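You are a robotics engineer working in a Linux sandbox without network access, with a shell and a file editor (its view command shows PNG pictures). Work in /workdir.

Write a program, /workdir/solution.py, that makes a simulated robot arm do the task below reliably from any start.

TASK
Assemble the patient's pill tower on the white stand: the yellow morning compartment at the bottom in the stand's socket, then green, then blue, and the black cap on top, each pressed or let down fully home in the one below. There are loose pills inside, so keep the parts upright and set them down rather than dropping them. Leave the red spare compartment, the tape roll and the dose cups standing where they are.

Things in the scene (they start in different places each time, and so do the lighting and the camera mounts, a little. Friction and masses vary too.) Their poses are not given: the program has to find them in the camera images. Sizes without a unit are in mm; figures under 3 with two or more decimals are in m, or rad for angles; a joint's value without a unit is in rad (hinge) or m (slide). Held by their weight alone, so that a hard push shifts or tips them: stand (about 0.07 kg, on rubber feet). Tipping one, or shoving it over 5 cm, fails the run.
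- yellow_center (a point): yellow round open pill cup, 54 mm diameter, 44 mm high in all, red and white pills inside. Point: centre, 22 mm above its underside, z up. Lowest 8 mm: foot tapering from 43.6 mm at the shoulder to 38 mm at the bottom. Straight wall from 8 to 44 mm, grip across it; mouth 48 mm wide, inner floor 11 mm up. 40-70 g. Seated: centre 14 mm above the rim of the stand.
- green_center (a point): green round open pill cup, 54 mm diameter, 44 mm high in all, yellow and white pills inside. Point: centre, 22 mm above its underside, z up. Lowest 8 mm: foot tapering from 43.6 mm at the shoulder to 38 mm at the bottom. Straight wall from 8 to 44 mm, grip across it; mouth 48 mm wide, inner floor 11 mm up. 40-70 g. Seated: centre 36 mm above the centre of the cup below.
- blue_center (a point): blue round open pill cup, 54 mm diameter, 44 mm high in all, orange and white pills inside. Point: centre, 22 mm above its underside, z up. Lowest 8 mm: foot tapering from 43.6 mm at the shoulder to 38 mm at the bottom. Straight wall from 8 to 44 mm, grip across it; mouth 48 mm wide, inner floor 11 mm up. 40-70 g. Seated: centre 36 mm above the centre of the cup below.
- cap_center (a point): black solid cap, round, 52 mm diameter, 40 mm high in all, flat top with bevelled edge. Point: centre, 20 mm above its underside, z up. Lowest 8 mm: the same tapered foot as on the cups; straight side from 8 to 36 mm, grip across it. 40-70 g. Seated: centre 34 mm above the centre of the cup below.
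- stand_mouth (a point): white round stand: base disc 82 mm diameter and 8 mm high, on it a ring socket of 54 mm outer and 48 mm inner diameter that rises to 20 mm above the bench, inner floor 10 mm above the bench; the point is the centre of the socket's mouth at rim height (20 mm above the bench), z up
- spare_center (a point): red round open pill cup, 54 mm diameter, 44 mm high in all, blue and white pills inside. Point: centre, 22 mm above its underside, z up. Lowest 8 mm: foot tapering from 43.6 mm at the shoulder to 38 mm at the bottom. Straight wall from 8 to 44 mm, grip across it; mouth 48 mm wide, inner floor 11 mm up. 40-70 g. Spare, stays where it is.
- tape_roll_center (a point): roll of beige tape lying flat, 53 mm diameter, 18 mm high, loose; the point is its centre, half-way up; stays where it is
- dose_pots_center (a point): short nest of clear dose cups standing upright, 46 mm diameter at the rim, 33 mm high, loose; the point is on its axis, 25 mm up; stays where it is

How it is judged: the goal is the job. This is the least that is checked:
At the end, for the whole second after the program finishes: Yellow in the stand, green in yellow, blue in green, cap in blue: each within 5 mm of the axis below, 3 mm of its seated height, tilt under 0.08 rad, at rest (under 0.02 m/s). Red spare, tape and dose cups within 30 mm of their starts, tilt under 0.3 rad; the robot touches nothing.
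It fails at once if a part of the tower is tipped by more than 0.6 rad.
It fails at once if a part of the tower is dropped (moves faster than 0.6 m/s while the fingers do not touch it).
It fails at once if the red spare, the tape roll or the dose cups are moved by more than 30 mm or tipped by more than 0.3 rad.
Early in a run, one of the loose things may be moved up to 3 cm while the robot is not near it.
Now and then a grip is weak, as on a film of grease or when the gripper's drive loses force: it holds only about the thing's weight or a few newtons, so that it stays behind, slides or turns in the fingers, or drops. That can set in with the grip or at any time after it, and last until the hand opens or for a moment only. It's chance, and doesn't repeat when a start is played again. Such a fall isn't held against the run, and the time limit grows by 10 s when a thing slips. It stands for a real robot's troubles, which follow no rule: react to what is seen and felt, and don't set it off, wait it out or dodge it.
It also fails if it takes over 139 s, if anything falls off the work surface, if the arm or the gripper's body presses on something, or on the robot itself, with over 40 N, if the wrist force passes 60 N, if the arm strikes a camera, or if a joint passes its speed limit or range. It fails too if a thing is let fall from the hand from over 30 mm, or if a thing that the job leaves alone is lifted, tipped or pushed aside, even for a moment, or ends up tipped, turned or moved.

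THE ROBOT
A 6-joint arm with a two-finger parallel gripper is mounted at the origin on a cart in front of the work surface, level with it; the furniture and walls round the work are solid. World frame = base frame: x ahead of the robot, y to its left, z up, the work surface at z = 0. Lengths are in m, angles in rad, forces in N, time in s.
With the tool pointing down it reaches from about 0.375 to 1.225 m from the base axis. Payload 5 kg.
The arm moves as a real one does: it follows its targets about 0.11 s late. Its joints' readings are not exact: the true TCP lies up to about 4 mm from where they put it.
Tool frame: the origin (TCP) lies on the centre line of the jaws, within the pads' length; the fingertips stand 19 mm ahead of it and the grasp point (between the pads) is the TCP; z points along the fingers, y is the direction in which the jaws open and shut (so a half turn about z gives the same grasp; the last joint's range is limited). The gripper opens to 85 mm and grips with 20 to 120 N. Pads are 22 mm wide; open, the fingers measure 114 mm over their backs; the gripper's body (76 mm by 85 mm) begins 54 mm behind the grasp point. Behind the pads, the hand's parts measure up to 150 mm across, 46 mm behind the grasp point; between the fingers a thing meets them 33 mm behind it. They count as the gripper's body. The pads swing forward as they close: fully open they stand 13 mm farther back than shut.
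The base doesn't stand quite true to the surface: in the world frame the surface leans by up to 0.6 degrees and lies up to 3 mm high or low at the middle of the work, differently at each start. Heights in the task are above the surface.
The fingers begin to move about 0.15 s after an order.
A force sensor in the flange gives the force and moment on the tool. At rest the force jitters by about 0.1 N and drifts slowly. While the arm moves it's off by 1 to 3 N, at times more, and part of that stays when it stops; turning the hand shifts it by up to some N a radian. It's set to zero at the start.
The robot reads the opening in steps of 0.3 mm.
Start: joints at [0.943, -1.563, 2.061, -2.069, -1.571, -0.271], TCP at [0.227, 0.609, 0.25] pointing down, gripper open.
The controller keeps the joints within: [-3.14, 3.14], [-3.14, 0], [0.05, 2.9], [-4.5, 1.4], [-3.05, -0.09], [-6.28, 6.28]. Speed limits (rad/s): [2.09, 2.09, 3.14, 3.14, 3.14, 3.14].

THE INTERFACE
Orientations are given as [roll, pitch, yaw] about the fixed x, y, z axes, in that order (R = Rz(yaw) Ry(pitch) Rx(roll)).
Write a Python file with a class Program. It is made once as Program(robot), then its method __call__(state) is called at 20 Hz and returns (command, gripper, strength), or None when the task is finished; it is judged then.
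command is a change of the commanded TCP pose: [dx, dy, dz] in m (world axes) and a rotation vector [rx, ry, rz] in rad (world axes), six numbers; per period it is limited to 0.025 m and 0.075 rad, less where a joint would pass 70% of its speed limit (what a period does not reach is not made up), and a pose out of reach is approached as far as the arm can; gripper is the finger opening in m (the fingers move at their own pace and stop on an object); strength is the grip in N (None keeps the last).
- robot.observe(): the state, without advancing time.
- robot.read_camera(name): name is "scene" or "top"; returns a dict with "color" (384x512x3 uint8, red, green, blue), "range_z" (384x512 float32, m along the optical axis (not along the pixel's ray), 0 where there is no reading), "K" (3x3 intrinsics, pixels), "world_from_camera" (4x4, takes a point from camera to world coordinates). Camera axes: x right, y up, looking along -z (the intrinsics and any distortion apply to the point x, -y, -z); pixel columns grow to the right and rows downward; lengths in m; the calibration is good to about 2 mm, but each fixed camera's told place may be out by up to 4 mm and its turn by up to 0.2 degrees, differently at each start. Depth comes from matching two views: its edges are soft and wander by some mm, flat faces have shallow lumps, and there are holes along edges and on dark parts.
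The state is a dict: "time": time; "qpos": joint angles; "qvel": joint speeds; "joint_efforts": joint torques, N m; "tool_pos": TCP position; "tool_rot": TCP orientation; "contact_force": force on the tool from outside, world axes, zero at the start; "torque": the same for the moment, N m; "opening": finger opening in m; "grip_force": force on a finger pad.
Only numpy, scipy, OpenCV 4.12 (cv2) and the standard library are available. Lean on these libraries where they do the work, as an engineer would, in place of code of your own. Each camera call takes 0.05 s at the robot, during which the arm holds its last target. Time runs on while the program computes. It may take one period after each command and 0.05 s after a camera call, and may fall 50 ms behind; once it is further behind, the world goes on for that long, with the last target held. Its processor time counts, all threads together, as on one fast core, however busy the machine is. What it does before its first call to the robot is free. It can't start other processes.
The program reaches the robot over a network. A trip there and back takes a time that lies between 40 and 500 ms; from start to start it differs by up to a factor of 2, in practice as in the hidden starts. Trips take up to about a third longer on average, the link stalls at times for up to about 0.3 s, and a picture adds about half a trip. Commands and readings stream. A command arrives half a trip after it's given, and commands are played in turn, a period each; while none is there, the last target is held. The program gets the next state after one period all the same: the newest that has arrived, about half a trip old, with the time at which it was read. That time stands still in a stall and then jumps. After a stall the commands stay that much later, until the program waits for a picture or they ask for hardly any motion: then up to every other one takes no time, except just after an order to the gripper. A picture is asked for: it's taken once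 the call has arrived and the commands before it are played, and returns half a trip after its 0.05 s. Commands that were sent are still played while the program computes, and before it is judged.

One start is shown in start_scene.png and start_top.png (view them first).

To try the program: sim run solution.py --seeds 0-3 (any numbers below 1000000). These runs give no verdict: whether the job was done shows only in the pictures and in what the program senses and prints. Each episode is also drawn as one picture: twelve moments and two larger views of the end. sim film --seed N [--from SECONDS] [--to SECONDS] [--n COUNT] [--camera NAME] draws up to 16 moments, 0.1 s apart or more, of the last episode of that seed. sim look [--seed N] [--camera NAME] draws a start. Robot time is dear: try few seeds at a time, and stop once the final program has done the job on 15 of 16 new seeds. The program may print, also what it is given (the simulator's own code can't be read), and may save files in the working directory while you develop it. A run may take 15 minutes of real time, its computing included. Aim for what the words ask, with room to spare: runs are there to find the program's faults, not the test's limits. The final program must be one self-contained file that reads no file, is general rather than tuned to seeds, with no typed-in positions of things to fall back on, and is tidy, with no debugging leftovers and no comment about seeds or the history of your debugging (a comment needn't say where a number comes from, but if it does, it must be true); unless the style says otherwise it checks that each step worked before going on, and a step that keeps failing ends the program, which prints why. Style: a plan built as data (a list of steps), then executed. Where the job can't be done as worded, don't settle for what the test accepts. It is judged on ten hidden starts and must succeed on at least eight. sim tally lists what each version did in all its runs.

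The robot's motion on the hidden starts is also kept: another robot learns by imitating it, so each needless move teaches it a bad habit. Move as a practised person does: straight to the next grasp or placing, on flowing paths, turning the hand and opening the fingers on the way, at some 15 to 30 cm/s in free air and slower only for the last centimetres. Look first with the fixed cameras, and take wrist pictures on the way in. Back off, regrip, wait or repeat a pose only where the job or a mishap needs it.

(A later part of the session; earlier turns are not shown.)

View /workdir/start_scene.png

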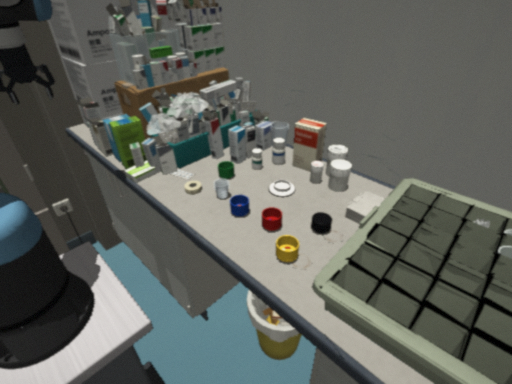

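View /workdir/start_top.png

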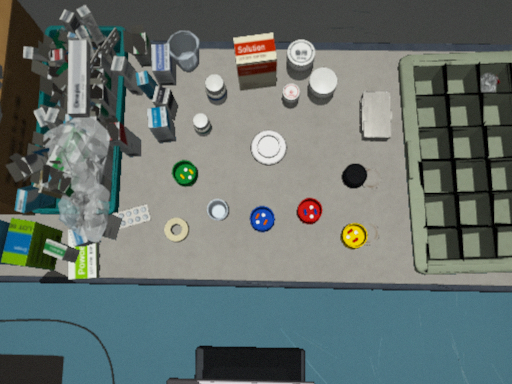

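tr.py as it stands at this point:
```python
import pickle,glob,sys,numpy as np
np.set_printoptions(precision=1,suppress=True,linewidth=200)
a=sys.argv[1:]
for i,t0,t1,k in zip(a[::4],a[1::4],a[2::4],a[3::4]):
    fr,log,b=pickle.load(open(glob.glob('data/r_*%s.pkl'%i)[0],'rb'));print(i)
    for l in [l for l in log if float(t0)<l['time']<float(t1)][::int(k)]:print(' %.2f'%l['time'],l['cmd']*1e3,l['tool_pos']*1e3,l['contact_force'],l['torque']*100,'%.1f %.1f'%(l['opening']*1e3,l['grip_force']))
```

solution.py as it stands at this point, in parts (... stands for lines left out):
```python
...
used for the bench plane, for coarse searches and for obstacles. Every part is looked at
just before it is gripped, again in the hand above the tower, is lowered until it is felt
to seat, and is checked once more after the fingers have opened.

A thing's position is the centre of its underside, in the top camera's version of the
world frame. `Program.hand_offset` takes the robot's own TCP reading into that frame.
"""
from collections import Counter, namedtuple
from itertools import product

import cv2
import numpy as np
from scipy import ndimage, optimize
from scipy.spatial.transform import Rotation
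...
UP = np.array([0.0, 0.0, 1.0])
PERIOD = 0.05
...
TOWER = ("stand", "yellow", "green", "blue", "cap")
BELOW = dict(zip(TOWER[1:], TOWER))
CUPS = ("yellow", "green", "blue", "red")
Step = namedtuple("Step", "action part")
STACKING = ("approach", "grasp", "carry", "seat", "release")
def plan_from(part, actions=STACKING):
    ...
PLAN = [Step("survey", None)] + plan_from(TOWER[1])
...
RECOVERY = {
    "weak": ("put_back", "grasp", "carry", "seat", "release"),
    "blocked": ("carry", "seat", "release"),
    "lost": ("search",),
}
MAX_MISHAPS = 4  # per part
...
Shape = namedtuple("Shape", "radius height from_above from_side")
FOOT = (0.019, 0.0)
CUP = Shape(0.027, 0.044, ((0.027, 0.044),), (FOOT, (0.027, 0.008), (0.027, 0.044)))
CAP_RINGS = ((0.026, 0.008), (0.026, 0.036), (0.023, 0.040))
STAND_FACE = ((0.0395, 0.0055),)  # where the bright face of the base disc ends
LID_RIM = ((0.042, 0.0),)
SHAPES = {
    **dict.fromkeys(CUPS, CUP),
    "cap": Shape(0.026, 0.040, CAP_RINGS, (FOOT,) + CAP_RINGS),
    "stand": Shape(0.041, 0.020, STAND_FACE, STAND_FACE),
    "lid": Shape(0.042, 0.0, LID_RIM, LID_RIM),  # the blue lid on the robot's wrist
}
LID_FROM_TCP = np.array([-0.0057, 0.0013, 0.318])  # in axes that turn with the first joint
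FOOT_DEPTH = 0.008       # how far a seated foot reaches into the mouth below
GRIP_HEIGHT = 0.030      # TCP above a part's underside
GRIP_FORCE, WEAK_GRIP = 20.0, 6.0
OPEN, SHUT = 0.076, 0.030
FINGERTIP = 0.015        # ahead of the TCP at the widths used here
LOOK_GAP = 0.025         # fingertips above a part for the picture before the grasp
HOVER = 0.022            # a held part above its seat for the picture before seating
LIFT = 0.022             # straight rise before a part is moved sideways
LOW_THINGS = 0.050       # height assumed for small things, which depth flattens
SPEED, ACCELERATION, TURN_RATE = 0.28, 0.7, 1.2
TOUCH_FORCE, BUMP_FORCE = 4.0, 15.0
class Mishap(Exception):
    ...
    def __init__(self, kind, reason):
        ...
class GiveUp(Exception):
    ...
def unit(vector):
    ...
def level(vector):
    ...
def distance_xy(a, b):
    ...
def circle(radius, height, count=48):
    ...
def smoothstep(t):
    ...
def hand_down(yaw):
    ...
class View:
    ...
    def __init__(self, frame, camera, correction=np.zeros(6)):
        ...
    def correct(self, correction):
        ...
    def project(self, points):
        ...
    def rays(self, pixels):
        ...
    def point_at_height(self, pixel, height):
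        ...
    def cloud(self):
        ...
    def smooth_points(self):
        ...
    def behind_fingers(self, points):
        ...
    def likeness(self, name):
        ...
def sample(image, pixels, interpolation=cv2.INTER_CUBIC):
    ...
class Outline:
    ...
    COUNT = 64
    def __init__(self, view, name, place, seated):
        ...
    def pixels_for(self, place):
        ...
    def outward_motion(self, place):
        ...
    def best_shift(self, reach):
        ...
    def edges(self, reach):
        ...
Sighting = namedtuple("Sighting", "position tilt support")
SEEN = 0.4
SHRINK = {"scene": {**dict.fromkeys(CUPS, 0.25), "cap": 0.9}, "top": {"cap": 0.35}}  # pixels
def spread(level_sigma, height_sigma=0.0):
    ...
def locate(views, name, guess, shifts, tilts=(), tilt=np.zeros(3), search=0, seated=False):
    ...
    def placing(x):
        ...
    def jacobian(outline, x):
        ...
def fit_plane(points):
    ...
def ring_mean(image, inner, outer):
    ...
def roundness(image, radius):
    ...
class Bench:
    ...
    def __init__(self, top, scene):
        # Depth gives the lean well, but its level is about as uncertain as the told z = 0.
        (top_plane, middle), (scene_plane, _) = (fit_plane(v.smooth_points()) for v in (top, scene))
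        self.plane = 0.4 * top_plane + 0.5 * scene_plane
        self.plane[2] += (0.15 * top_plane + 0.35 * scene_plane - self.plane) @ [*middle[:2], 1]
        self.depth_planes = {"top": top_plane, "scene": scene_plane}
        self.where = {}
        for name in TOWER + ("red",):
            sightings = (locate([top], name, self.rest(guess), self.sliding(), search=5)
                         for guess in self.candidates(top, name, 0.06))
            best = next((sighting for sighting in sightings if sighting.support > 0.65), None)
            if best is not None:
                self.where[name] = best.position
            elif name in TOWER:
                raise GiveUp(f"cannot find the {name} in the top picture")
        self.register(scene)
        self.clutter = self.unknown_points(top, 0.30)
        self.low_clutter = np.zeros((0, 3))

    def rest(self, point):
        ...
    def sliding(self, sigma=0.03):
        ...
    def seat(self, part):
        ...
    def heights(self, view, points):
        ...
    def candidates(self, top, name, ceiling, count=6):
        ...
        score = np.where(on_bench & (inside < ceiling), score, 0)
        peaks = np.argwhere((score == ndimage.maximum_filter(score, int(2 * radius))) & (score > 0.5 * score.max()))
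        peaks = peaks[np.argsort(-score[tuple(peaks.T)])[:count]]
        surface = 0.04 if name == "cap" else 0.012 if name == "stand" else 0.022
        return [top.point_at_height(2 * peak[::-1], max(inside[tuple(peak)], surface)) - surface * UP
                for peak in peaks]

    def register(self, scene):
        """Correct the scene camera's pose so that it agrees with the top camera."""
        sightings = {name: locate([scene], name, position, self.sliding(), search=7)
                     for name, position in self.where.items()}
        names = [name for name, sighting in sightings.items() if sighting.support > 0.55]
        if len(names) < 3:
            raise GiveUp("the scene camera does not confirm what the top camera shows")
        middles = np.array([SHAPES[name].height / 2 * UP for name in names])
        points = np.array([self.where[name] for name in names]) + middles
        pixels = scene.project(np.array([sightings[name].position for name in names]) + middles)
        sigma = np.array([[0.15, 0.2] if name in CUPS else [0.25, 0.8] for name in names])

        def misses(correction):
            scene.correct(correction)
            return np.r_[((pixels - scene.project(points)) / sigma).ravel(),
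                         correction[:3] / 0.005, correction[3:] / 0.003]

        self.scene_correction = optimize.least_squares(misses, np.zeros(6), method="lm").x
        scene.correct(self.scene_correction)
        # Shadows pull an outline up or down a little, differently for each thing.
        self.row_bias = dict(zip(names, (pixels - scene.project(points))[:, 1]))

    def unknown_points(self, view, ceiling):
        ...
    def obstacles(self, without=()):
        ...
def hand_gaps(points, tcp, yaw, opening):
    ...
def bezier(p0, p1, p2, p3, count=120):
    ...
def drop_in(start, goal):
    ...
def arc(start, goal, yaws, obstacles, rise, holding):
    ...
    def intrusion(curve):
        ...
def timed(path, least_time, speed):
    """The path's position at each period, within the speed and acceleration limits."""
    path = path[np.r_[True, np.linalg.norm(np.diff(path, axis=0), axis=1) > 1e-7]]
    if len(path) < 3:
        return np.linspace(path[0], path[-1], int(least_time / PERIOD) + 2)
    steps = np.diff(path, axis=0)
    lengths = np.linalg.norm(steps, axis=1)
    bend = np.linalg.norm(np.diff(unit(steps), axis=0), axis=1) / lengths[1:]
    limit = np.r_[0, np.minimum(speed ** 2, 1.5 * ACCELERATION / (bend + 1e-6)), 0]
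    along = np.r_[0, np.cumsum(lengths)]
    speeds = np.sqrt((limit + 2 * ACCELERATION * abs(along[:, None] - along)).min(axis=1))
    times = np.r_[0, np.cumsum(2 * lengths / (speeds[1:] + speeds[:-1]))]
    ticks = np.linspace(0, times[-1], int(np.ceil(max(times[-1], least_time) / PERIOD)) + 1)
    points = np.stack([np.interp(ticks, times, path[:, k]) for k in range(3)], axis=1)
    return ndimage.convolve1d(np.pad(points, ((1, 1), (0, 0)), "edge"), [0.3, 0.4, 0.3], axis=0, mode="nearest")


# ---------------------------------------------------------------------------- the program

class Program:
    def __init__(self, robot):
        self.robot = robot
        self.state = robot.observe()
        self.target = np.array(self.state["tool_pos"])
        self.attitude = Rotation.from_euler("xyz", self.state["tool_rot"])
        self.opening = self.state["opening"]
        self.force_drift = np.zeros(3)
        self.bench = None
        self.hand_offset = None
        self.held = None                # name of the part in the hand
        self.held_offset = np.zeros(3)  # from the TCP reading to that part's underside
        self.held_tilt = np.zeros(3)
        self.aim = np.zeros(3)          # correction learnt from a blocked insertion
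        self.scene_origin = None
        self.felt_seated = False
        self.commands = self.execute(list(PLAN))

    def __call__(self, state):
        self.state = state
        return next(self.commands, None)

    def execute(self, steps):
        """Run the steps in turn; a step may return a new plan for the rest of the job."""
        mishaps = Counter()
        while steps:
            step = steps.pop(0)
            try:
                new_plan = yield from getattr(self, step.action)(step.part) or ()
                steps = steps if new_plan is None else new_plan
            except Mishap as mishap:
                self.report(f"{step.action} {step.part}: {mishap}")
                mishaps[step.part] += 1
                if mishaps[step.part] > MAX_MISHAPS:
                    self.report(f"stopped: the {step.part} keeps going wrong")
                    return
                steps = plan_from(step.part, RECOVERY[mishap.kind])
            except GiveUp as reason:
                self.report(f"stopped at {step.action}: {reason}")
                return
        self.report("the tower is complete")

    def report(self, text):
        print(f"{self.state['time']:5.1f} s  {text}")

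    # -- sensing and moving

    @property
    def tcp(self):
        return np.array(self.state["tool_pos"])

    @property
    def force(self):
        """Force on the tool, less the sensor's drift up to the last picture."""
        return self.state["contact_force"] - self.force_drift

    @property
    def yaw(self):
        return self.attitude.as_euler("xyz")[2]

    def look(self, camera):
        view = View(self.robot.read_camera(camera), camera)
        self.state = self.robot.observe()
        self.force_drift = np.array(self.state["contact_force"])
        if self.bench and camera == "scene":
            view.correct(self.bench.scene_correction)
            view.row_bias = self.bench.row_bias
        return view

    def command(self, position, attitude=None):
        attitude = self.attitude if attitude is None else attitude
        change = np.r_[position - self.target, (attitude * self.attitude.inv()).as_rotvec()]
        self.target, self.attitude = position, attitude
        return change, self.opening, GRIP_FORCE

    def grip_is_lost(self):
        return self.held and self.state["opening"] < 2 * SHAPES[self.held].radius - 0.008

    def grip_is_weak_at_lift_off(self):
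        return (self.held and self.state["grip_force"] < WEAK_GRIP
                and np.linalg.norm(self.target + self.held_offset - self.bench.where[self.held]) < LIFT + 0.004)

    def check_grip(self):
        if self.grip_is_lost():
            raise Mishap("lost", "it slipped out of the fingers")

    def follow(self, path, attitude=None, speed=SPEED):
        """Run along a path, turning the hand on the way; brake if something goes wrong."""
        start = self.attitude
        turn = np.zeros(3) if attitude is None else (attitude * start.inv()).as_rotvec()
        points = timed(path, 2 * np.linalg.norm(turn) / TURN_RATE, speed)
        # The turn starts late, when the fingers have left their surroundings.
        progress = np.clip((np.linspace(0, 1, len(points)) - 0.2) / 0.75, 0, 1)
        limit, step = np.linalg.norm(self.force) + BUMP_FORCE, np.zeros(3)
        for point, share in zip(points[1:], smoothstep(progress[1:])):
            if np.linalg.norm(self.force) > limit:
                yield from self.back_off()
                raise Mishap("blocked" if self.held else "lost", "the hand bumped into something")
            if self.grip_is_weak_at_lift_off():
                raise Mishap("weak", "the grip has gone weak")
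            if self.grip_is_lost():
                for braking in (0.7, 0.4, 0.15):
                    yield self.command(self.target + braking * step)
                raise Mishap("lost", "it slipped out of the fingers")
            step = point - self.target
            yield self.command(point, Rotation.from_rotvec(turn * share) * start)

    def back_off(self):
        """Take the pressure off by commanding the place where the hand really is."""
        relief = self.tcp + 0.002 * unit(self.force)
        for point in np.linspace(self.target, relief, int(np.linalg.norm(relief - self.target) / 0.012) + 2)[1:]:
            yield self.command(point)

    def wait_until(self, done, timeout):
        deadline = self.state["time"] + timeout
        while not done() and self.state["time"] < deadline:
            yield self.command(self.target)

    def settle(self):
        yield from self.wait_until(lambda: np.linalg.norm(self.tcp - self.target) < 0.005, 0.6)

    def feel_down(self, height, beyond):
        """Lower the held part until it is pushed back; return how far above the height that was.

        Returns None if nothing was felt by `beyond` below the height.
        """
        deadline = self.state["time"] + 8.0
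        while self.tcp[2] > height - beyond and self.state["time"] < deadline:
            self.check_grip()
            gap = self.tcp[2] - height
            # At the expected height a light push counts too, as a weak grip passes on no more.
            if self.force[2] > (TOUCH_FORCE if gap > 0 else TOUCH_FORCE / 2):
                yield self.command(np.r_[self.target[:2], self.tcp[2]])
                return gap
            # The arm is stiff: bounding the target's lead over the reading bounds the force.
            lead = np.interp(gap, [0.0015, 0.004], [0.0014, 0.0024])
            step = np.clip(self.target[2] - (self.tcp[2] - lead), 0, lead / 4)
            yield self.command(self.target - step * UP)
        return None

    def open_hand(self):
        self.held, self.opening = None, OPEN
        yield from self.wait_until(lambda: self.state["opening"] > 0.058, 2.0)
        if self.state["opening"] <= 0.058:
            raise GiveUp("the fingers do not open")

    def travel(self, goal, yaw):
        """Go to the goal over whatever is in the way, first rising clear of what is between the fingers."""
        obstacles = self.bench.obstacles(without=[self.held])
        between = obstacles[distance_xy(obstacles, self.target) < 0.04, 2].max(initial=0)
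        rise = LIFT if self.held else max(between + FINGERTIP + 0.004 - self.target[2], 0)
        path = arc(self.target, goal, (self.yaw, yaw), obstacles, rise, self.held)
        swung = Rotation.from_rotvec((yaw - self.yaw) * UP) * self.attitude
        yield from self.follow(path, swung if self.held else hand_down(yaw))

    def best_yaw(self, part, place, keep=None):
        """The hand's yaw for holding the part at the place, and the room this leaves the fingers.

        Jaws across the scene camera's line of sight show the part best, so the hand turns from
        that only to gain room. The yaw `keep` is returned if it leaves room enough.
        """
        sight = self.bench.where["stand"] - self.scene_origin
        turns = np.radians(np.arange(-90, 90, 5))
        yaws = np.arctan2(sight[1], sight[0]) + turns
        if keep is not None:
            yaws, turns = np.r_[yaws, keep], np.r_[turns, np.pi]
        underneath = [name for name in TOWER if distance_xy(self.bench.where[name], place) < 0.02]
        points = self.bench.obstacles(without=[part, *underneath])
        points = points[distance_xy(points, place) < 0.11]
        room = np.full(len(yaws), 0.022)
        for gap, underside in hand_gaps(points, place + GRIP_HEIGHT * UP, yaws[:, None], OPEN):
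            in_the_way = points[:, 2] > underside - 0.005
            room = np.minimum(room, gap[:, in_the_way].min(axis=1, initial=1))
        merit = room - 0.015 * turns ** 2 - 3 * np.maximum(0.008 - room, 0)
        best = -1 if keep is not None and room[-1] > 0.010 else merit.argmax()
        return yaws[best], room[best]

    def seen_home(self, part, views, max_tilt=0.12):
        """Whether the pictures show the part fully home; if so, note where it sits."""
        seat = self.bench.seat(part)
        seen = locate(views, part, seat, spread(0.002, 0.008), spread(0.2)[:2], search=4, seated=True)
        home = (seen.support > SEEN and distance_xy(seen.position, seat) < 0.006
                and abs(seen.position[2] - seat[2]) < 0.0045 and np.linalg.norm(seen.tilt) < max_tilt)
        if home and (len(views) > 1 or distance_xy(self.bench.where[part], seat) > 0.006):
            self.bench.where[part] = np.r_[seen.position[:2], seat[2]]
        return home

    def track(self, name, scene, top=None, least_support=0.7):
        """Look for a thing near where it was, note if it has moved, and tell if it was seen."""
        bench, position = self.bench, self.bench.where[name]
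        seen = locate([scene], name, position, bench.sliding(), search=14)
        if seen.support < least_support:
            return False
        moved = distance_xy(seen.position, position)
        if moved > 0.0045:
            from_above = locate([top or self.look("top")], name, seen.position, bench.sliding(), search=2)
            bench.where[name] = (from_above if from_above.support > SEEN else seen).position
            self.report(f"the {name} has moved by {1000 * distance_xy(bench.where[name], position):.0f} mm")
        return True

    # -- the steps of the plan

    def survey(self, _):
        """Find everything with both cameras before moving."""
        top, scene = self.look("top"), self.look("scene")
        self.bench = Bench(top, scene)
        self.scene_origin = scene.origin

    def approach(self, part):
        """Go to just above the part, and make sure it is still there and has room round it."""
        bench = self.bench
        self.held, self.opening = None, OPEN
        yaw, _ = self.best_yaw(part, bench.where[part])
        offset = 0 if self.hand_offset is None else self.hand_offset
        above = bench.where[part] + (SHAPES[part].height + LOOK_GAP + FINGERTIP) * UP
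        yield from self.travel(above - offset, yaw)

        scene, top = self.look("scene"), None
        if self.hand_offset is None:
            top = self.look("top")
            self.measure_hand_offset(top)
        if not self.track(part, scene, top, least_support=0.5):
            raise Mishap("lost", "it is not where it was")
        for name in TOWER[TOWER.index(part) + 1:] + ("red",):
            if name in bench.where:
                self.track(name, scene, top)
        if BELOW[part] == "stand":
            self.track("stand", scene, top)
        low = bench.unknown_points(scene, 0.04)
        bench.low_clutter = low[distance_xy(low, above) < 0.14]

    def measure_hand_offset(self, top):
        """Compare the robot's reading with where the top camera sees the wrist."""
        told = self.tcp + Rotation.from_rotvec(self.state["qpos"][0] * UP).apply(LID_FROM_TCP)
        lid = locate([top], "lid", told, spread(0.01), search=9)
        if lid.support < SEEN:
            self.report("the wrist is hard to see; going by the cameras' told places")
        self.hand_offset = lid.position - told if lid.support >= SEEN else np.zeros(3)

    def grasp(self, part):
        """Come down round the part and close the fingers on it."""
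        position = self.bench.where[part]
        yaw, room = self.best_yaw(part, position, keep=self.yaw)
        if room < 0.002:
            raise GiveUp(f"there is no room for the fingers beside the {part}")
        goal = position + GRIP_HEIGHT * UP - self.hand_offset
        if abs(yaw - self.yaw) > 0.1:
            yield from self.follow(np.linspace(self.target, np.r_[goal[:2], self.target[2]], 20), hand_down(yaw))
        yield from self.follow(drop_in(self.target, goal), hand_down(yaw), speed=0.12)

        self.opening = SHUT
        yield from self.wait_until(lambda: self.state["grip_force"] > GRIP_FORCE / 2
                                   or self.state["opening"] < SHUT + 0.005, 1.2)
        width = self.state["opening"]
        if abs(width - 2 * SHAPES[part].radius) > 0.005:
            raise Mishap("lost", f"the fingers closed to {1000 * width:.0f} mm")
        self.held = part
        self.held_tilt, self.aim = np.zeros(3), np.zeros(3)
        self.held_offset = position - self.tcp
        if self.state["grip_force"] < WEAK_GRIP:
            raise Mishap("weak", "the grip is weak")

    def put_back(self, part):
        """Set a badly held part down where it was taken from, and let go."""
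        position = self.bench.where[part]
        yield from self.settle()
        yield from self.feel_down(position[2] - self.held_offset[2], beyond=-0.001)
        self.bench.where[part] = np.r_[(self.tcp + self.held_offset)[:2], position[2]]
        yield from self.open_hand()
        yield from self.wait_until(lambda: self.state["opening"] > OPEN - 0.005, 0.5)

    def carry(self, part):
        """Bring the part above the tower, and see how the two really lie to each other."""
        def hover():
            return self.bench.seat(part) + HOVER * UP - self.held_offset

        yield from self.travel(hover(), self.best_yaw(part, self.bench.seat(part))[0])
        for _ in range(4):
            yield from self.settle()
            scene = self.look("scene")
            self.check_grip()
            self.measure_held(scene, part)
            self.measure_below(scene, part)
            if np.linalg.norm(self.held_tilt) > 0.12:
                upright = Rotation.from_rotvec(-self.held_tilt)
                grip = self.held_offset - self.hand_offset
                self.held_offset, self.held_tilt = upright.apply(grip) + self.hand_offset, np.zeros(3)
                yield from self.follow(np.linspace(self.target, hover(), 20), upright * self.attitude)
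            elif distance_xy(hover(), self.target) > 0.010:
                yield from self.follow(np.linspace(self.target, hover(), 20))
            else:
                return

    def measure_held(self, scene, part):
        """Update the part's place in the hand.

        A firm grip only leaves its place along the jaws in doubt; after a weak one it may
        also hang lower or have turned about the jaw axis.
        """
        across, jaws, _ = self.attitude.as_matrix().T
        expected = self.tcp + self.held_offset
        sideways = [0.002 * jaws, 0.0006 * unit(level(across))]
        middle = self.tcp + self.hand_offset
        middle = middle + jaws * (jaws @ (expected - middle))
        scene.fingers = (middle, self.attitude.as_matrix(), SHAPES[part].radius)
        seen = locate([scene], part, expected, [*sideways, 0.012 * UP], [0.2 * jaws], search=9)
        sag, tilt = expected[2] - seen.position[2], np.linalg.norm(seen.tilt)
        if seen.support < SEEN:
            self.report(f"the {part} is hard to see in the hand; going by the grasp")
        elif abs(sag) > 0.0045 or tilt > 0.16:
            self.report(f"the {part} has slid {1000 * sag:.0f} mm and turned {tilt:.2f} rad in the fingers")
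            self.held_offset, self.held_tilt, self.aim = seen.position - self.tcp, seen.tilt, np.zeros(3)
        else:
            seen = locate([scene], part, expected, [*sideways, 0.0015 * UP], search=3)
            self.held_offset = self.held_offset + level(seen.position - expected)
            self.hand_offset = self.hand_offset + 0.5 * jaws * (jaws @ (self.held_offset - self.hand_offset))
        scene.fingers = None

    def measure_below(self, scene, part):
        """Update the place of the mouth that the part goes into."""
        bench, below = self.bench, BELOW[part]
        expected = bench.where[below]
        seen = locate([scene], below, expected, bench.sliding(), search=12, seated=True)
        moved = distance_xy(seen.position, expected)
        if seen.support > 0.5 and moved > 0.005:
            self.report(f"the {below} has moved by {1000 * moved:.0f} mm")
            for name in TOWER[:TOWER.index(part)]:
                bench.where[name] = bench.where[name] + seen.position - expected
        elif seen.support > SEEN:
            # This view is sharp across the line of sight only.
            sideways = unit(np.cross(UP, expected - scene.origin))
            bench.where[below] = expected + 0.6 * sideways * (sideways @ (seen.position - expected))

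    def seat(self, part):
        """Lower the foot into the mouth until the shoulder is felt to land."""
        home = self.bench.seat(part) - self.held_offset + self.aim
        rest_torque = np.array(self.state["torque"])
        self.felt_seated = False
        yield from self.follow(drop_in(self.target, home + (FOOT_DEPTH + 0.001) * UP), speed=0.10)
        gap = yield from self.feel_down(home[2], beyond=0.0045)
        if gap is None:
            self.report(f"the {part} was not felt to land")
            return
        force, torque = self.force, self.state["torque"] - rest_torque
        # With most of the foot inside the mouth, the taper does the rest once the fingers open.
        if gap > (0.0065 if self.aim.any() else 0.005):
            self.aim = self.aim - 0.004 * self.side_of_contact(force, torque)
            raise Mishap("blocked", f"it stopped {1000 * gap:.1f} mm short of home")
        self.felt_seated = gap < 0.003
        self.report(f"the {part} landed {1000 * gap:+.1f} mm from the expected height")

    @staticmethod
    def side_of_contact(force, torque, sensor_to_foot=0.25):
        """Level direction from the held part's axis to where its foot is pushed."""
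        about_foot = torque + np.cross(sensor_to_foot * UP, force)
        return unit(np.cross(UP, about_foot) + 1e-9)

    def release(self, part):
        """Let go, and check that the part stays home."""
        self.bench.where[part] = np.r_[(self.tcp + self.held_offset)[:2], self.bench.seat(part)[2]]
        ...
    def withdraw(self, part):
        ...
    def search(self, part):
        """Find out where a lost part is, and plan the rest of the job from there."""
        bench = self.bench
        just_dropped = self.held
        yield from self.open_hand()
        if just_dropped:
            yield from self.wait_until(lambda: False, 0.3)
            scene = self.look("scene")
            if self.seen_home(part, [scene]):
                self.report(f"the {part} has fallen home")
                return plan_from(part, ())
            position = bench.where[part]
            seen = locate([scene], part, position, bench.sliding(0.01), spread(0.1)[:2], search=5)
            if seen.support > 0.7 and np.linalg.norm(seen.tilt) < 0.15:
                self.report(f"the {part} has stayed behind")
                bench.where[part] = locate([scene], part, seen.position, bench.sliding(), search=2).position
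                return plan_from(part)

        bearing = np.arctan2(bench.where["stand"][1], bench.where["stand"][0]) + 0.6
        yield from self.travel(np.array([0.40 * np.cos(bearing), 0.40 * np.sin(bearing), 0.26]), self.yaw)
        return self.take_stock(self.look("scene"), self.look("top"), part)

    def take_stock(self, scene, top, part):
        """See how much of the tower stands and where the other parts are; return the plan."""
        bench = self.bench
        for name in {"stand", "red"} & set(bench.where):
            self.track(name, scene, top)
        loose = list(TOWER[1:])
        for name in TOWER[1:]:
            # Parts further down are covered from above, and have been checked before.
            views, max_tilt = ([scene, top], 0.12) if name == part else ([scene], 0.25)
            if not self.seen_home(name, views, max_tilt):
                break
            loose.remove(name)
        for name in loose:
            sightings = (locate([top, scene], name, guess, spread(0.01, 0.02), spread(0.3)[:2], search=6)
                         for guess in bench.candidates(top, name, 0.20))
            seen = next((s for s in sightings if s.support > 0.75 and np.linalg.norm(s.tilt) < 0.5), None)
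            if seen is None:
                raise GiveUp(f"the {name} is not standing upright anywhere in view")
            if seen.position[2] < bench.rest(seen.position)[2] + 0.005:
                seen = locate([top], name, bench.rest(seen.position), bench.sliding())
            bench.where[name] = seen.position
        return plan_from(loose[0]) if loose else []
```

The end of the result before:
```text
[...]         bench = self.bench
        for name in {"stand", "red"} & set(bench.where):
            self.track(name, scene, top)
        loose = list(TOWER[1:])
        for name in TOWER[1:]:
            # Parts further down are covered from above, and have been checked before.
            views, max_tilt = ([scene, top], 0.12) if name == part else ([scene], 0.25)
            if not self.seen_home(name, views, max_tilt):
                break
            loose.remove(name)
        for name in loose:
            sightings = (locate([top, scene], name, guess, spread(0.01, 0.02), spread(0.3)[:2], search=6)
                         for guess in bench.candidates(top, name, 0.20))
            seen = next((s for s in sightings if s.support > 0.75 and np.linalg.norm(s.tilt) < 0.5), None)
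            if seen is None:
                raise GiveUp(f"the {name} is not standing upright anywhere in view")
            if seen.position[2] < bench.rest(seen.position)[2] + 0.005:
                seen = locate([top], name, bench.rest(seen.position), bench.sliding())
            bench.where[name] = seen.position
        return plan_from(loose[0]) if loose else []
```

```bash
cd /workdir; python3 - <<'E'
import solution as S,pickle,glob,sys,cv2,numpy as np
fr,log,b=pickle.load(open(glob.glob('data/r_*690811.pkl')[0],'rb'));t=[]
for n,f,st in fr[7:]:
    c=S.View(f,n).project(b['where']['stand']+S.UP*.05).astype(int)-45
    im=cv2.resize(f['color'][c[1]:c[1]+90,c[0]:c[0]+90,::-1],None,fx=4,fy=4,interpolation=cv2.INTER_CUBIC);cv2.putText(im,'%.1f'%st['time'],(5,20),0,.7,(255,0,255),2);t.append(im)
t+=[t[0]*0]*15;cv2.imwrite('h.png',np.vstack([np.hstack(t[i:i+5]) for i in(0,5,10)]));print(b['where'])
E
python3 tr.py 509918 35.6 36 1 509918 37.0 37.4 1  509918 38.4 38.8 1
```

View /workdir/h.png

```text
{'stand': array([ 0.67092562, -0.04696743,  0.00094384]), 'yellow': array([ 0.6714072 , -0.04730896,  0.01294384]), 'green': array([0.75424653, 0.01125754, 0.00146434]), 'blue': array([0.51203678, 0.05443996, 0.00115416]), 'cap': array([ 0.48951977, -0.05156855,  0.00050239]), 'red': array([0.47240254, 0.15103818, 0.00161032])}
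509918
 35.65 [644.   -9.4 121.1] [643.9  -9.3 123.3] [ 1.3  1.1 -0.2] [ 2.   0.1 -4.5] 54.1 21.2
 35.70 [644.   -9.4 120.5] [644.   -9.4 122.9] [0.3 0.5 2.8] [ 8.8  5.2 -4.5] 54.1 21.4
 35.75 [644.   -9.4 122.7] [644.2  -9.4 122.7] [0.4 2.2 8.2] [39.2 16.7 -3.7] 54.1 21.7
 35.80 [644.   -9.4 122.9] [644.5  -9.4 122.4] [-0.3  2.7 12.5] [68.6 26.7 -1.9] 54.1 22.0
 35.85 [644.   -9.4 123.9] [644.7  -9.4 122.1] [-0.5  3.7 16.2] [96.3 29.7 -1.3] 54.1 22.3
 35.90 [644.   -9.4 126.2] [644.8  -9.4 122.3] [ 0.1  3.2 12.2] [83. 29. -1.] 54.1 22.0
 35.94 [644.   -9.4 129.6] [644.6  -9.4 122.7] [0.3 2.7 6.8] [53.2 28.  -1.8] 54.1 21.6
509918
 37.04 [643.9 -13.3 121.1] [643.8 -13.3 123.4] [1.1 1.7 0.1] [ 2.7  0.6 -5.3] 54.1 21.2
 37.09 [643.9 -13.3 120.6] [643.9 -13.3 123. ] [1.4 1.8 1.3] [ 1.6  0.7 -4.9] 54.1 21.3
 37.14 [643.9 -13.3 122.6] [644.  -13.3 122.6] [0.9 1.5 5. ] [ 6.3 -5.1 -5.1] 54.1 21.5
 37.20 [643.9 -13.2 122.9] [644.3 -13.4 122.3] [1.1 1.8 8.9] [ 16.4 -13.6  -3.8] 54.1 21.8
 37.25 [643.9 -12.9 123.9] [644.5 -13.4 122. ] [ 1.8  1.5 11.3] [ 24.7 -23.6  -3.7] 54.1 22.0
 37.29 [644.  -12.3 126.2] [644.6 -13.4 122.1] [1.5 1.9 9.5] [ 25.7 -16.7  -4.1] 54.1 21.8
 37.35 [644.  -11.3 129.6] [644.4 -13.3 122.6] [1.2 1.7 4.1] [13.9  1.5 -4.5] 54.1 21.5
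 37.39 [644.1 -10.3 132.9] [644.2 -13.2 122.9] [0.4 1.4 0.7] [ 4.7  7.1 -4.7] 54.1 21.3
509918
 38.45 [641.4  -9.5 121.1] [641.4  -9.5 123.3] [ 1.1  1.  -0. ] [ 2.9 -0.1 -4.1] 54.1 21.2
 38.49 [641.4  -9.5 120.5] [641.4  -9.5 122.9] [1.  1.7 1.5] [ 7.6  6.5 -3.9] 54.1 21.4
 38.54 [641.4  -9.5 122.6] [641.6  -9.5 122.6] [0.7 1.9 6.3] [35.3 20.5 -2.2] 54.1 21.7
 38.58 [641.5  -9.5 122.8] [641.7  -9.6 122.3] [-0.4  2.3  9.4] [59.4 31.5 -1.3] 54.1 21.9
 38.64 [641.7  -9.5 123.8] [642.   -9.6 122. ] [-1.   3.3 14.6] [92.8 42.7  0.5] 54.1 22.2
 38.69 [642.1  -9.3 126.1] [642.1  -9.6 122. ] [-0.6  3.5 12.1] [84.2 38.2 -0. ] 54.1 22.0
 38.73 [642.7  -9.2 129.5] [642.   -9.5 122.4] [0.1 2.5 6.7] [53.6 31.1 -1.2] 54.1 21.7
```

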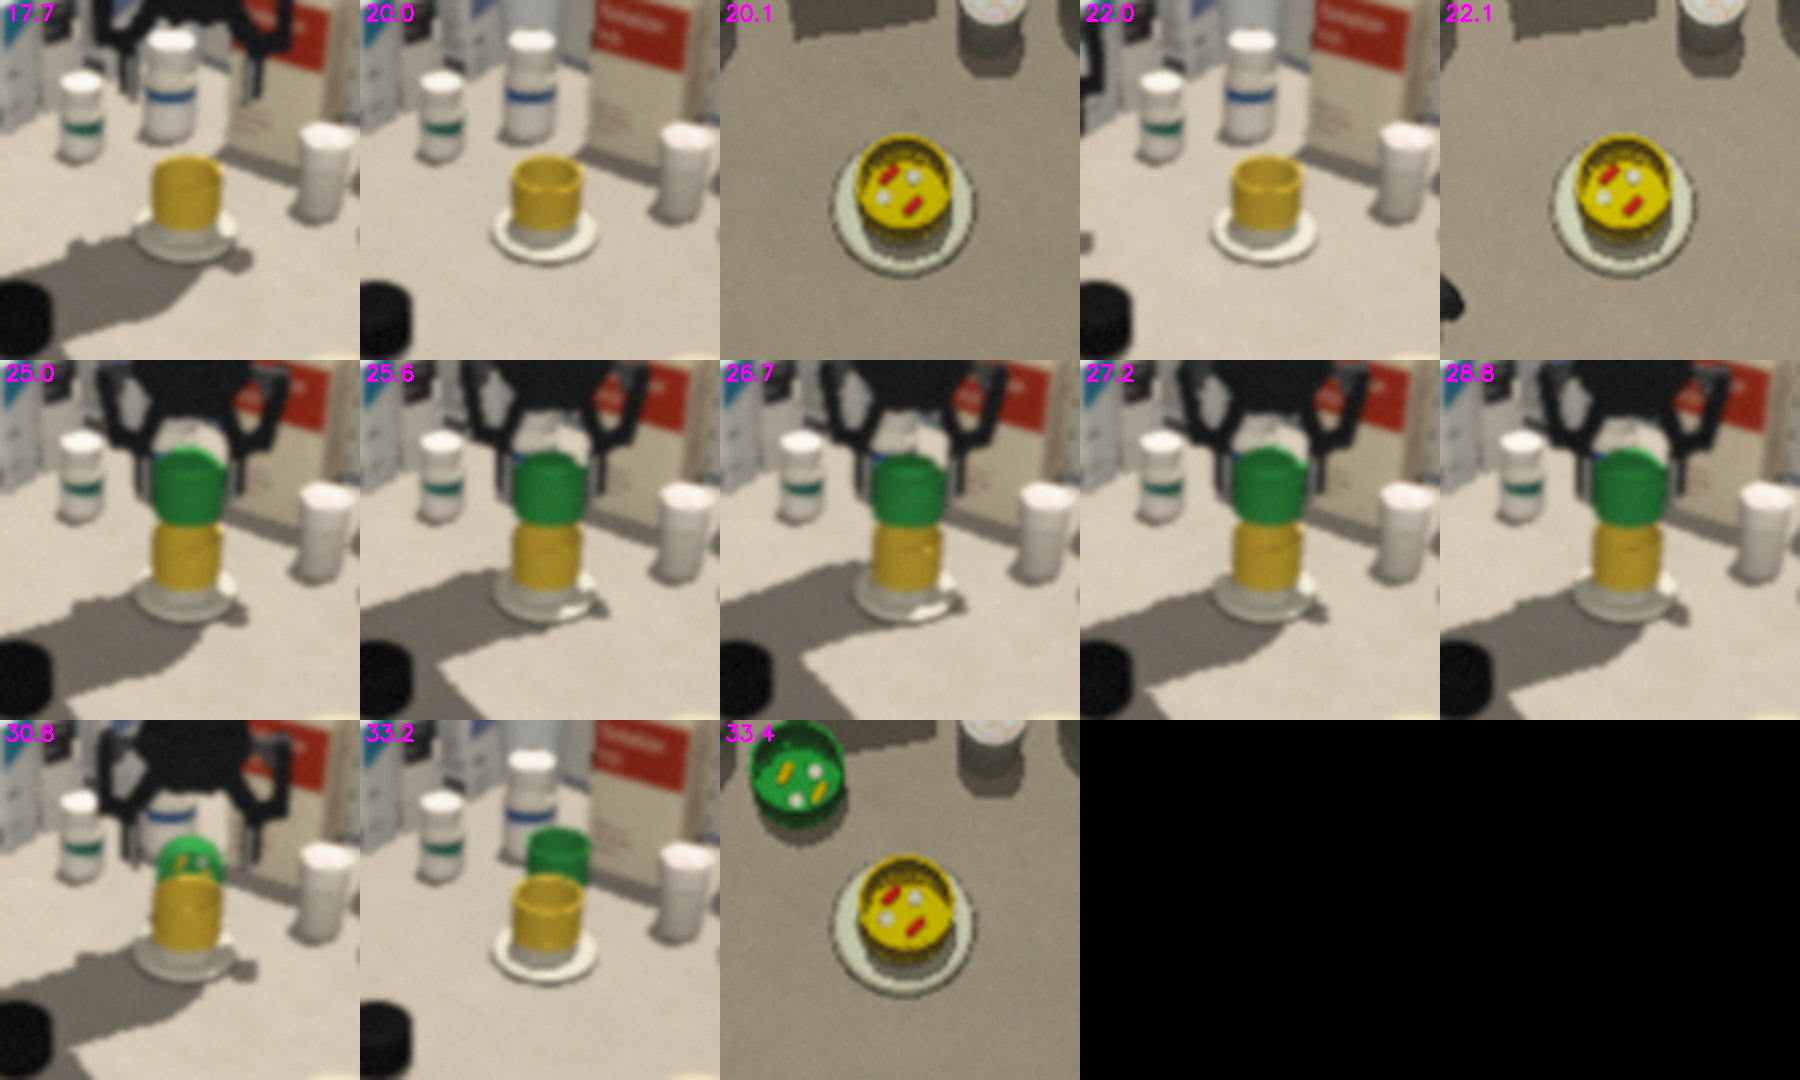

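```bash
cd /workdir; python3 - <<'E'
import solution as S,pickle,glob,sys,cv2,numpy as np
np.set_printoptions(precision=4,suppress=True)
fr,log,b=pickle.load(open(glob.glob('data/r_*690811.pkl')[0],'rb'));t=[]
p=fr[10][2]['tool_pos']*[1,1,0];print(p,b['plane'])
B=S.Bench.__new__(S.Bench);B.__dict__=b
V=[]
for n,f,st in fr[7:12]:
    v=S.View(f,n)
    if n=='scene':v.correct(b['scene_correction']);v.row_bias=b['row_bias']
    V.append(v);c=v.project(p+S.UP*.03).astype(int)-30
    t.append(cv2.resize(f['color'][c[1]:c[1]+60,c[0]:c[0]+60,::-1],None,fx=6,fy=6,interpolation=cv2.INTER_CUBIC))
    print(n,S.locate([v],'green',B.rest(p),B.sliding(),search=10))
print(S.locate([V[2],V[1]],'green',B.rest(p),S.spread(.01,.02),S.spread(.3)[:2],search=6))
cv2.imwrite('h.png',np.hstack(t))
E
```

View /workdir/h.png

```text
[0.5493 0.0948 0.    ] [ 0.0023  0.0057 -0.0003]
scene Sighting(position=array([0.5426, 0.0856, 0.0014]), tilt=array([0., 0., 0.]), support=np.float64(0.59375))
scene Sighting(position=array([0.5425, 0.0856, 0.0014]), tilt=array([0., 0., 0.]), support=np.float64(0.625))
top Sighting(position=array([0.547 , 0.0933, 0.0015]), tilt=array([0., 0., 0.]), support=np.float64(0.984375))
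scene Sighting(position=array([0.5428, 0.0853, 0.0014]), tilt=array([0., 0., 0.]), support=np.float64(0.5625))
top Sighting(position=array([0.5462, 0.0929, 0.0014]), tilt=array([0., 0., 0.]), support=np.float64(0.21875))
Sighting(position=array([ 0.5558,  0.1005, -0.0082]), tilt=array([ 0.1425, -0.1656,  0.    ]), support=np.float64(0.78125))
```

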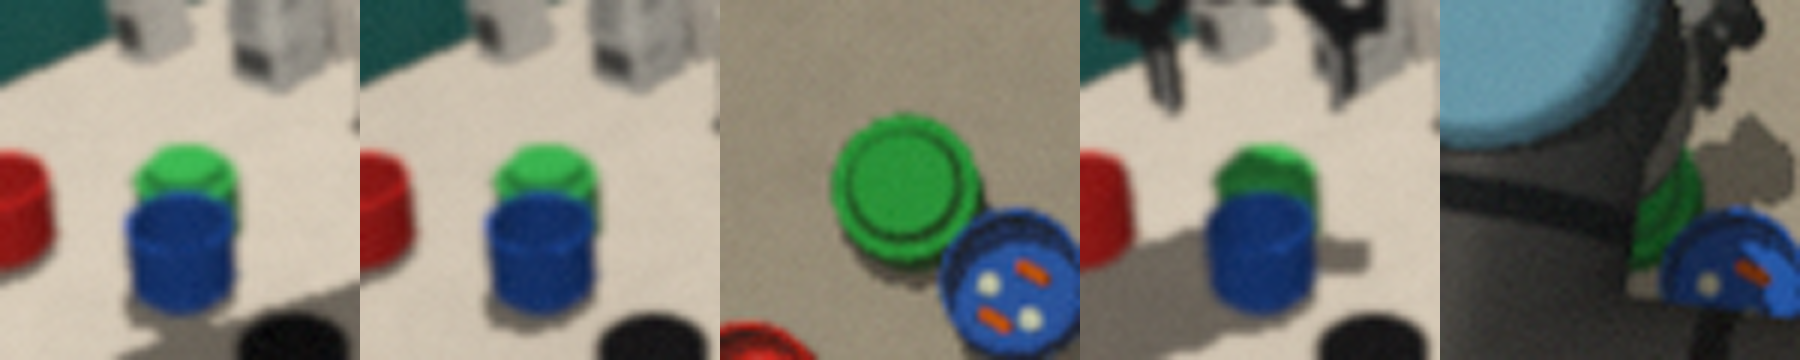

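```bash
cd /workdir; cat ed.py - > e5.py <<'E'
rep("from collections import Counter, namedtuple","from collections import Counter, deque, namedtuple")
between("        if seen.support < least_support:","            from_above = locate(",'''        moved = distance_xy(seen.position, position)
        if seen.support < (0.35 if moved < 0.010 else least_support):
            return False
        # A partly hidden outline is less exact, so it takes a larger shift to be believed.
        if moved > (0.0045 if seen.support > 0.75 else 0.010):
''')
rep("        self.scene_origin = None\n","")
rep("        self.felt_seated = False\n        self.commands","        self.felt_seated = False\n        self.wrenches = deque(maxlen=10)\n        self.commands")
rep('''        self.state = state
        return next''','''        self.state = state
        self.wrenches.append(np.r_[state["contact_force"], state["torque"]])
        return next''')
rep('''        top, scene = self.look("top"), self.look("scene")
        self.bench = Bench(top, scene)
        self.scene_origin = scene.origin
''','''        yield from self.settle()
        self.bench = Bench(self.look("top"), self.look("scene"))
''')
rep("(step.part) or ()","(step.part)")
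rep("self.scene_origin","self.bench.scene_origin")
rep("        self.clutter = self.unknown","        self.scene_origin = scene.origin\n        self.clutter = self.unknown")
rep('''        rest_torque = np.array(self.state["torque"])\n''','')
rep('''        force, torque = self.force, self.state["torque"] - rest_torque\n''','')
rep('''            self.aim = self.aim - 0.004 * self.side_of_contact(force, torque)''','''            yield from self.wait_until(lambda: False, 0.1)
            self.aim = self.aim - 0.004 * self.side_of_contact()''')
rep('''    @staticmethod
    def side_of_contact(force, torque, sensor_to_foot=0.25):
        """Level direction from the held part's axis to where its foot is pushed."""
''','''    def side_of_contact(self, sensor_to_foot=0.25):
        """Level direction from the held part's axis to where its foot has just been pushed."""
        wrenches = np.array(self.wrenches)
        force, torque = np.split(wrenches[-3:].mean(axis=0) - wrenches[:4].mean(axis=0), 2)
''')
rep("self.wait_until(lambda: False, 0.1)","self.pause(0.1)");rep("self.wait_until(lambda: False, 0.3)","self.pause(0.3)")
rep('''    def settle(self):''','''    def pause(self, seconds):
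        for _ in range(round(seconds / PERIOD)):
            yield self.command(self.target)

    def settle(self):''')
rep("s.support > 0.75 and np.linalg.norm(s.tilt) < 0.5)","s.support > 0.6 and bench.is_upright(top, name, s))")
rep('''    def register(self''','''    def is_upright(self, top, name, sighting):
        """Whether the thing looks round from above and, if a cup, has its mouth up."""
        position = sighting.position
        column, row = np.round(top.project(position + 0.03 * UP) / 2).astype(int)
        middle = self.heights(top, top.cloud()[row - 1:row + 2, column - 1:column + 2])
        closed = (middle > (position - self.rest(position))[2] + 0.035).mean() > 0.5
        from_above = locate([top], name, position, spread(0.005), tilt=sighting.tilt)
        return from_above.support > 0.75 and np.linalg.norm(sighting.tilt) < 0.5 and not (name in CUPS and closed)

    def register(self''')
save()
E
python3 e5.py; python3 - <<'E'
import solution as S,pickle,glob,numpy as np
for f in sorted(glob.glob('data/r_*')):
    fr,log,b=pickle.load(open(f,'rb'));B=S.Bench.__new__(S.Bench);B.__dict__=b
    for i in range(3,len(fr)):
        if fr[i][0]=='top' and fr[i][2]['tool_pos'][2]>.23 and fr[i-1][0]=='scene':
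            top=S.View(fr[i][1],'top');sc=S.View(fr[i-1][1],'scene',b['scene_correction']);sc.row_bias=b['row_bias'];o=[]
            for n in('green','blue','cap'):
                ss=[S.locate([top,sc],n,g,S.spread(.01,.02),S.spread(.3)[:2],search=6) for g in B.candidates(top,n,.2)]
                o.append((n,[(round(float(s.support),2),bool(B.is_upright(top,n,s))) for s in ss if s.support>.6]))
            print(f[-10:-4],round(fr[i][2]['time']),o)
E
sim run solution.py --seeds 100-107
```

```text
182247 31 [('green', []), ('blue', [(0.96, True)]), ('cap', [(1.0, True)])]
182247 41 [('green', []), ('blue', [(0.95, True)]), ('cap', [(1.0, True)])]
182247 52 [('green', []), ('blue', [(0.95, True)]), ('cap', [(1.0, True)])]
182247 61 [('green', []), ('blue', [(0.95, True)]), ('cap', [(1.0, True)])]
491904 43 [('green', []), ('blue', []), ('cap', [(0.98, True)])]
525452 20 [('green', [(0.99, True)]), ('blue', [(0.99, True)]), ('cap', [(0.98, True)])]
711751 20 [('green', [(0.96, True)]), ('blue', [(0.98, True)]), ('cap', [(1.0, True)])]
711751 38 [('green', []), ('blue', [(0.9, False)]), ('cap', [(1.0, True)])]
746338 20 [('green', [(0.61, False)]), ('blue', [(0.99, True)]), ('cap', [(0.95, True)])]
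746338 25 [('green', [(0.61, False)]), ('blue', [(0.98, True)]), ('cap', [(0.95, True)])]
109052 21 [('green', [(0.66, False)]), ('blue', [(1.0, True)]), ('cap', [(0.97, True)])]
141396 19 [('green', [(0.96, True)]), ('blue', [(1.0, True)]), ('cap', [(1.0, True)])]
690811 20 [('green', [(0.79, False)]), ('blue', [(0.99, True)]), ('cap', [(1.0, True)])]
690811 33 [('green', [(0.88, True)]), ('blue', [(0.99, True)]), ('cap', [(1.0, True)])]
509918 22 [('green', [(0.98, True)]), ('blue', [(0.92, True)]), ('cap', [(0.99, True)])]
seed 100: ran (34.12 s, 0.17 s of it while the program computed)
  peaks (forces smoothed over 0.04 s; joint_speed as a share of its limit): {'wrist_N': 18.27, 'joint_speed': 0.29}
  printed:
      3.3 s  the blue has moved by 21 mm
      8.4 s  the yellow landed +0.3 mm from the expected height
     11.7 s  carry green: the grip has gone weak
     18.3 s  the green landed +0.7 mm from the expected height
     24.6 s  the blue landed +0.6 mm from the expected height
     31.4 s  the cap landed -0.2 mm from the expected height
     32.8 s  the tower is complete
seed 101: ran (30.66 s, 0.17 s of it while the program computed)
  peaks (forces smoothed over 0.04 s; joint_speed as a share of its limit): {'wrist_N': 17.8, 'joint_speed': 0.29}
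  printed:
      3.2 s  the stand has moved by 29 mm
      8.1 s  the yellow landed +0.4 mm from the expected height
     14.4 s  the green landed +0.5 mm from the expected height
     21.3 s  the blue landed +0.7 mm from the expected height
     27.8 s  the cap landed +0.7 mm from the expected height
     29.3 s  the tower is complete
seed 102: ran (36.53 s, 0.17 s of it while the program computed)
  peaks (forces smoothed over 0.04 s; joint_speed as a share of its limit): {'wrist_N': 19.85, 'joint_speed': 0.3}
  printed:
      4.7 s  the yellow has moved by 22 mm
      9.4 s  the yellow landed +0.3 mm from the expected height
     16.7 s  the green landed +1.0 mm from the expected height
     20.1 s  carry blue: the grip has gone weak
     27.4 s  the blue landed +0.7 mm from the expected height
     33.9 s  the cap landed +1.1 mm from the expected height
     35.2 s  the tower is complete
seed 103: ran (26.35 s, 0.23 s of it while the program computed)
  peaks (forces smoothed over 0.04 s; joint_speed as a share of its limit): {'wrist_N': 16.7, 'joint_speed': 0.31}
  printed:
      4.3 s  the cap has moved by 26 mm
      8.7 s  the yellow landed +0.5 mm from the expected height
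     15.3 s  the green landed +0.2 mm from the expected height
     22.0 s  the blue landed +0.8 mm from the expected height
     22.5 s  release blue: it does not seem to sit home
     25.0 s  stopped at search: the green is not standing upright anywhere in view
seed 104: ran (31.52 s, 0.17 s of it while the program computed)
  peaks (forces smoothed over 0.04 s; joint_speed as a share of its limit): {'wrist_N': 15.73, 'joint_speed': 0.3}
  printed:
      4.6 s  the blue has moved by 22 mm
      8.8 s  the yellow landed +1.0 mm from the expected height
     11.0 s  the blue has moved by 5 mm
     15.4 s  the green landed -0.2 mm from the expected height
     21.9 s  the blue landed +1.0 mm from the expected height
     28.9 s  the cap landed +1.4 mm from the expected height
     30.2 s  the tower is complete
seed 105: ran (33.37 s, 0.23 s of it while the program computed)
  peaks (forces smoothed over 0.04 s; joint_speed as a share of its limit): {'wrist_N': 16.74, 'joint_speed': 0.28}
  printed:
      3.8 s  the blue has moved by 16 mm
      8.3 s  the yellow landed +0.4 mm from the expected height
     15.7 s  the green landed +0.4 mm from the expected height
     23.0 s  the blue landed +0.3 mm from the expected height
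     30.6 s  the cap landed -0.3 mm from the expected height
     32.0 s  the tower is complete
seed 106: ran (32.06 s, 0.17 s of it while the program computed)
  peaks (forces smoothed over 0.04 s; joint_speed as a share of its limit): {'wrist_N': 18.52, 'joint_speed': 0.3}
  printed:
      4.8 s  the blue has moved by 25 mm
      9.1 s  the yellow landed +0.6 mm from the expected height
     15.4 s  the green landed +0.4 mm from the expected height
     22.6 s  the blue landed +0.4 mm from the expected height
     29.4 s  the cap landed +0.8 mm from the expected height
     30.7 s  the tower is complete
seed 107: ran (31.05 s, 0.17 s of it while the program computed)
  peaks (forces smoothed over 0.04 s; joint_speed as a share of its limit): {'wrist_N': 17.96, 'joint_speed': 0.29}
  printed:
      6.6 s  the stand has moved by 22 mm
      8.9 s  the yellow landed -0.3 mm from the expected height
     15.2 s  the green landed +0.2 mm from the expected height
     22.0 s  the blue landed +0.1 mm from the expected height
     28.4 s  the cap landed +0.5 mm from the expected height
     29.7 s  the tower is complete
seed 100 drawn, picture: /workdir/pics/film_49_100.png
seed 101 drawn, picture: /workdir/pics/film_49_101.png
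seed 102 drawn, picture: /workdir/pics/film_49_102.png
seed 103 drawn, picture: /workdir/pics/film_49_103.png
seed 104 drawn, picture: /workdir/pics/film_49_104.png
seed 105 drawn, picture: /workdir/pics/film_49_105.png
seed 106 drawn, picture: /workdir/pics/film_49_106.png
seed 107 drawn, picture: /workdir/pics/film_49_107.png
8 run
```

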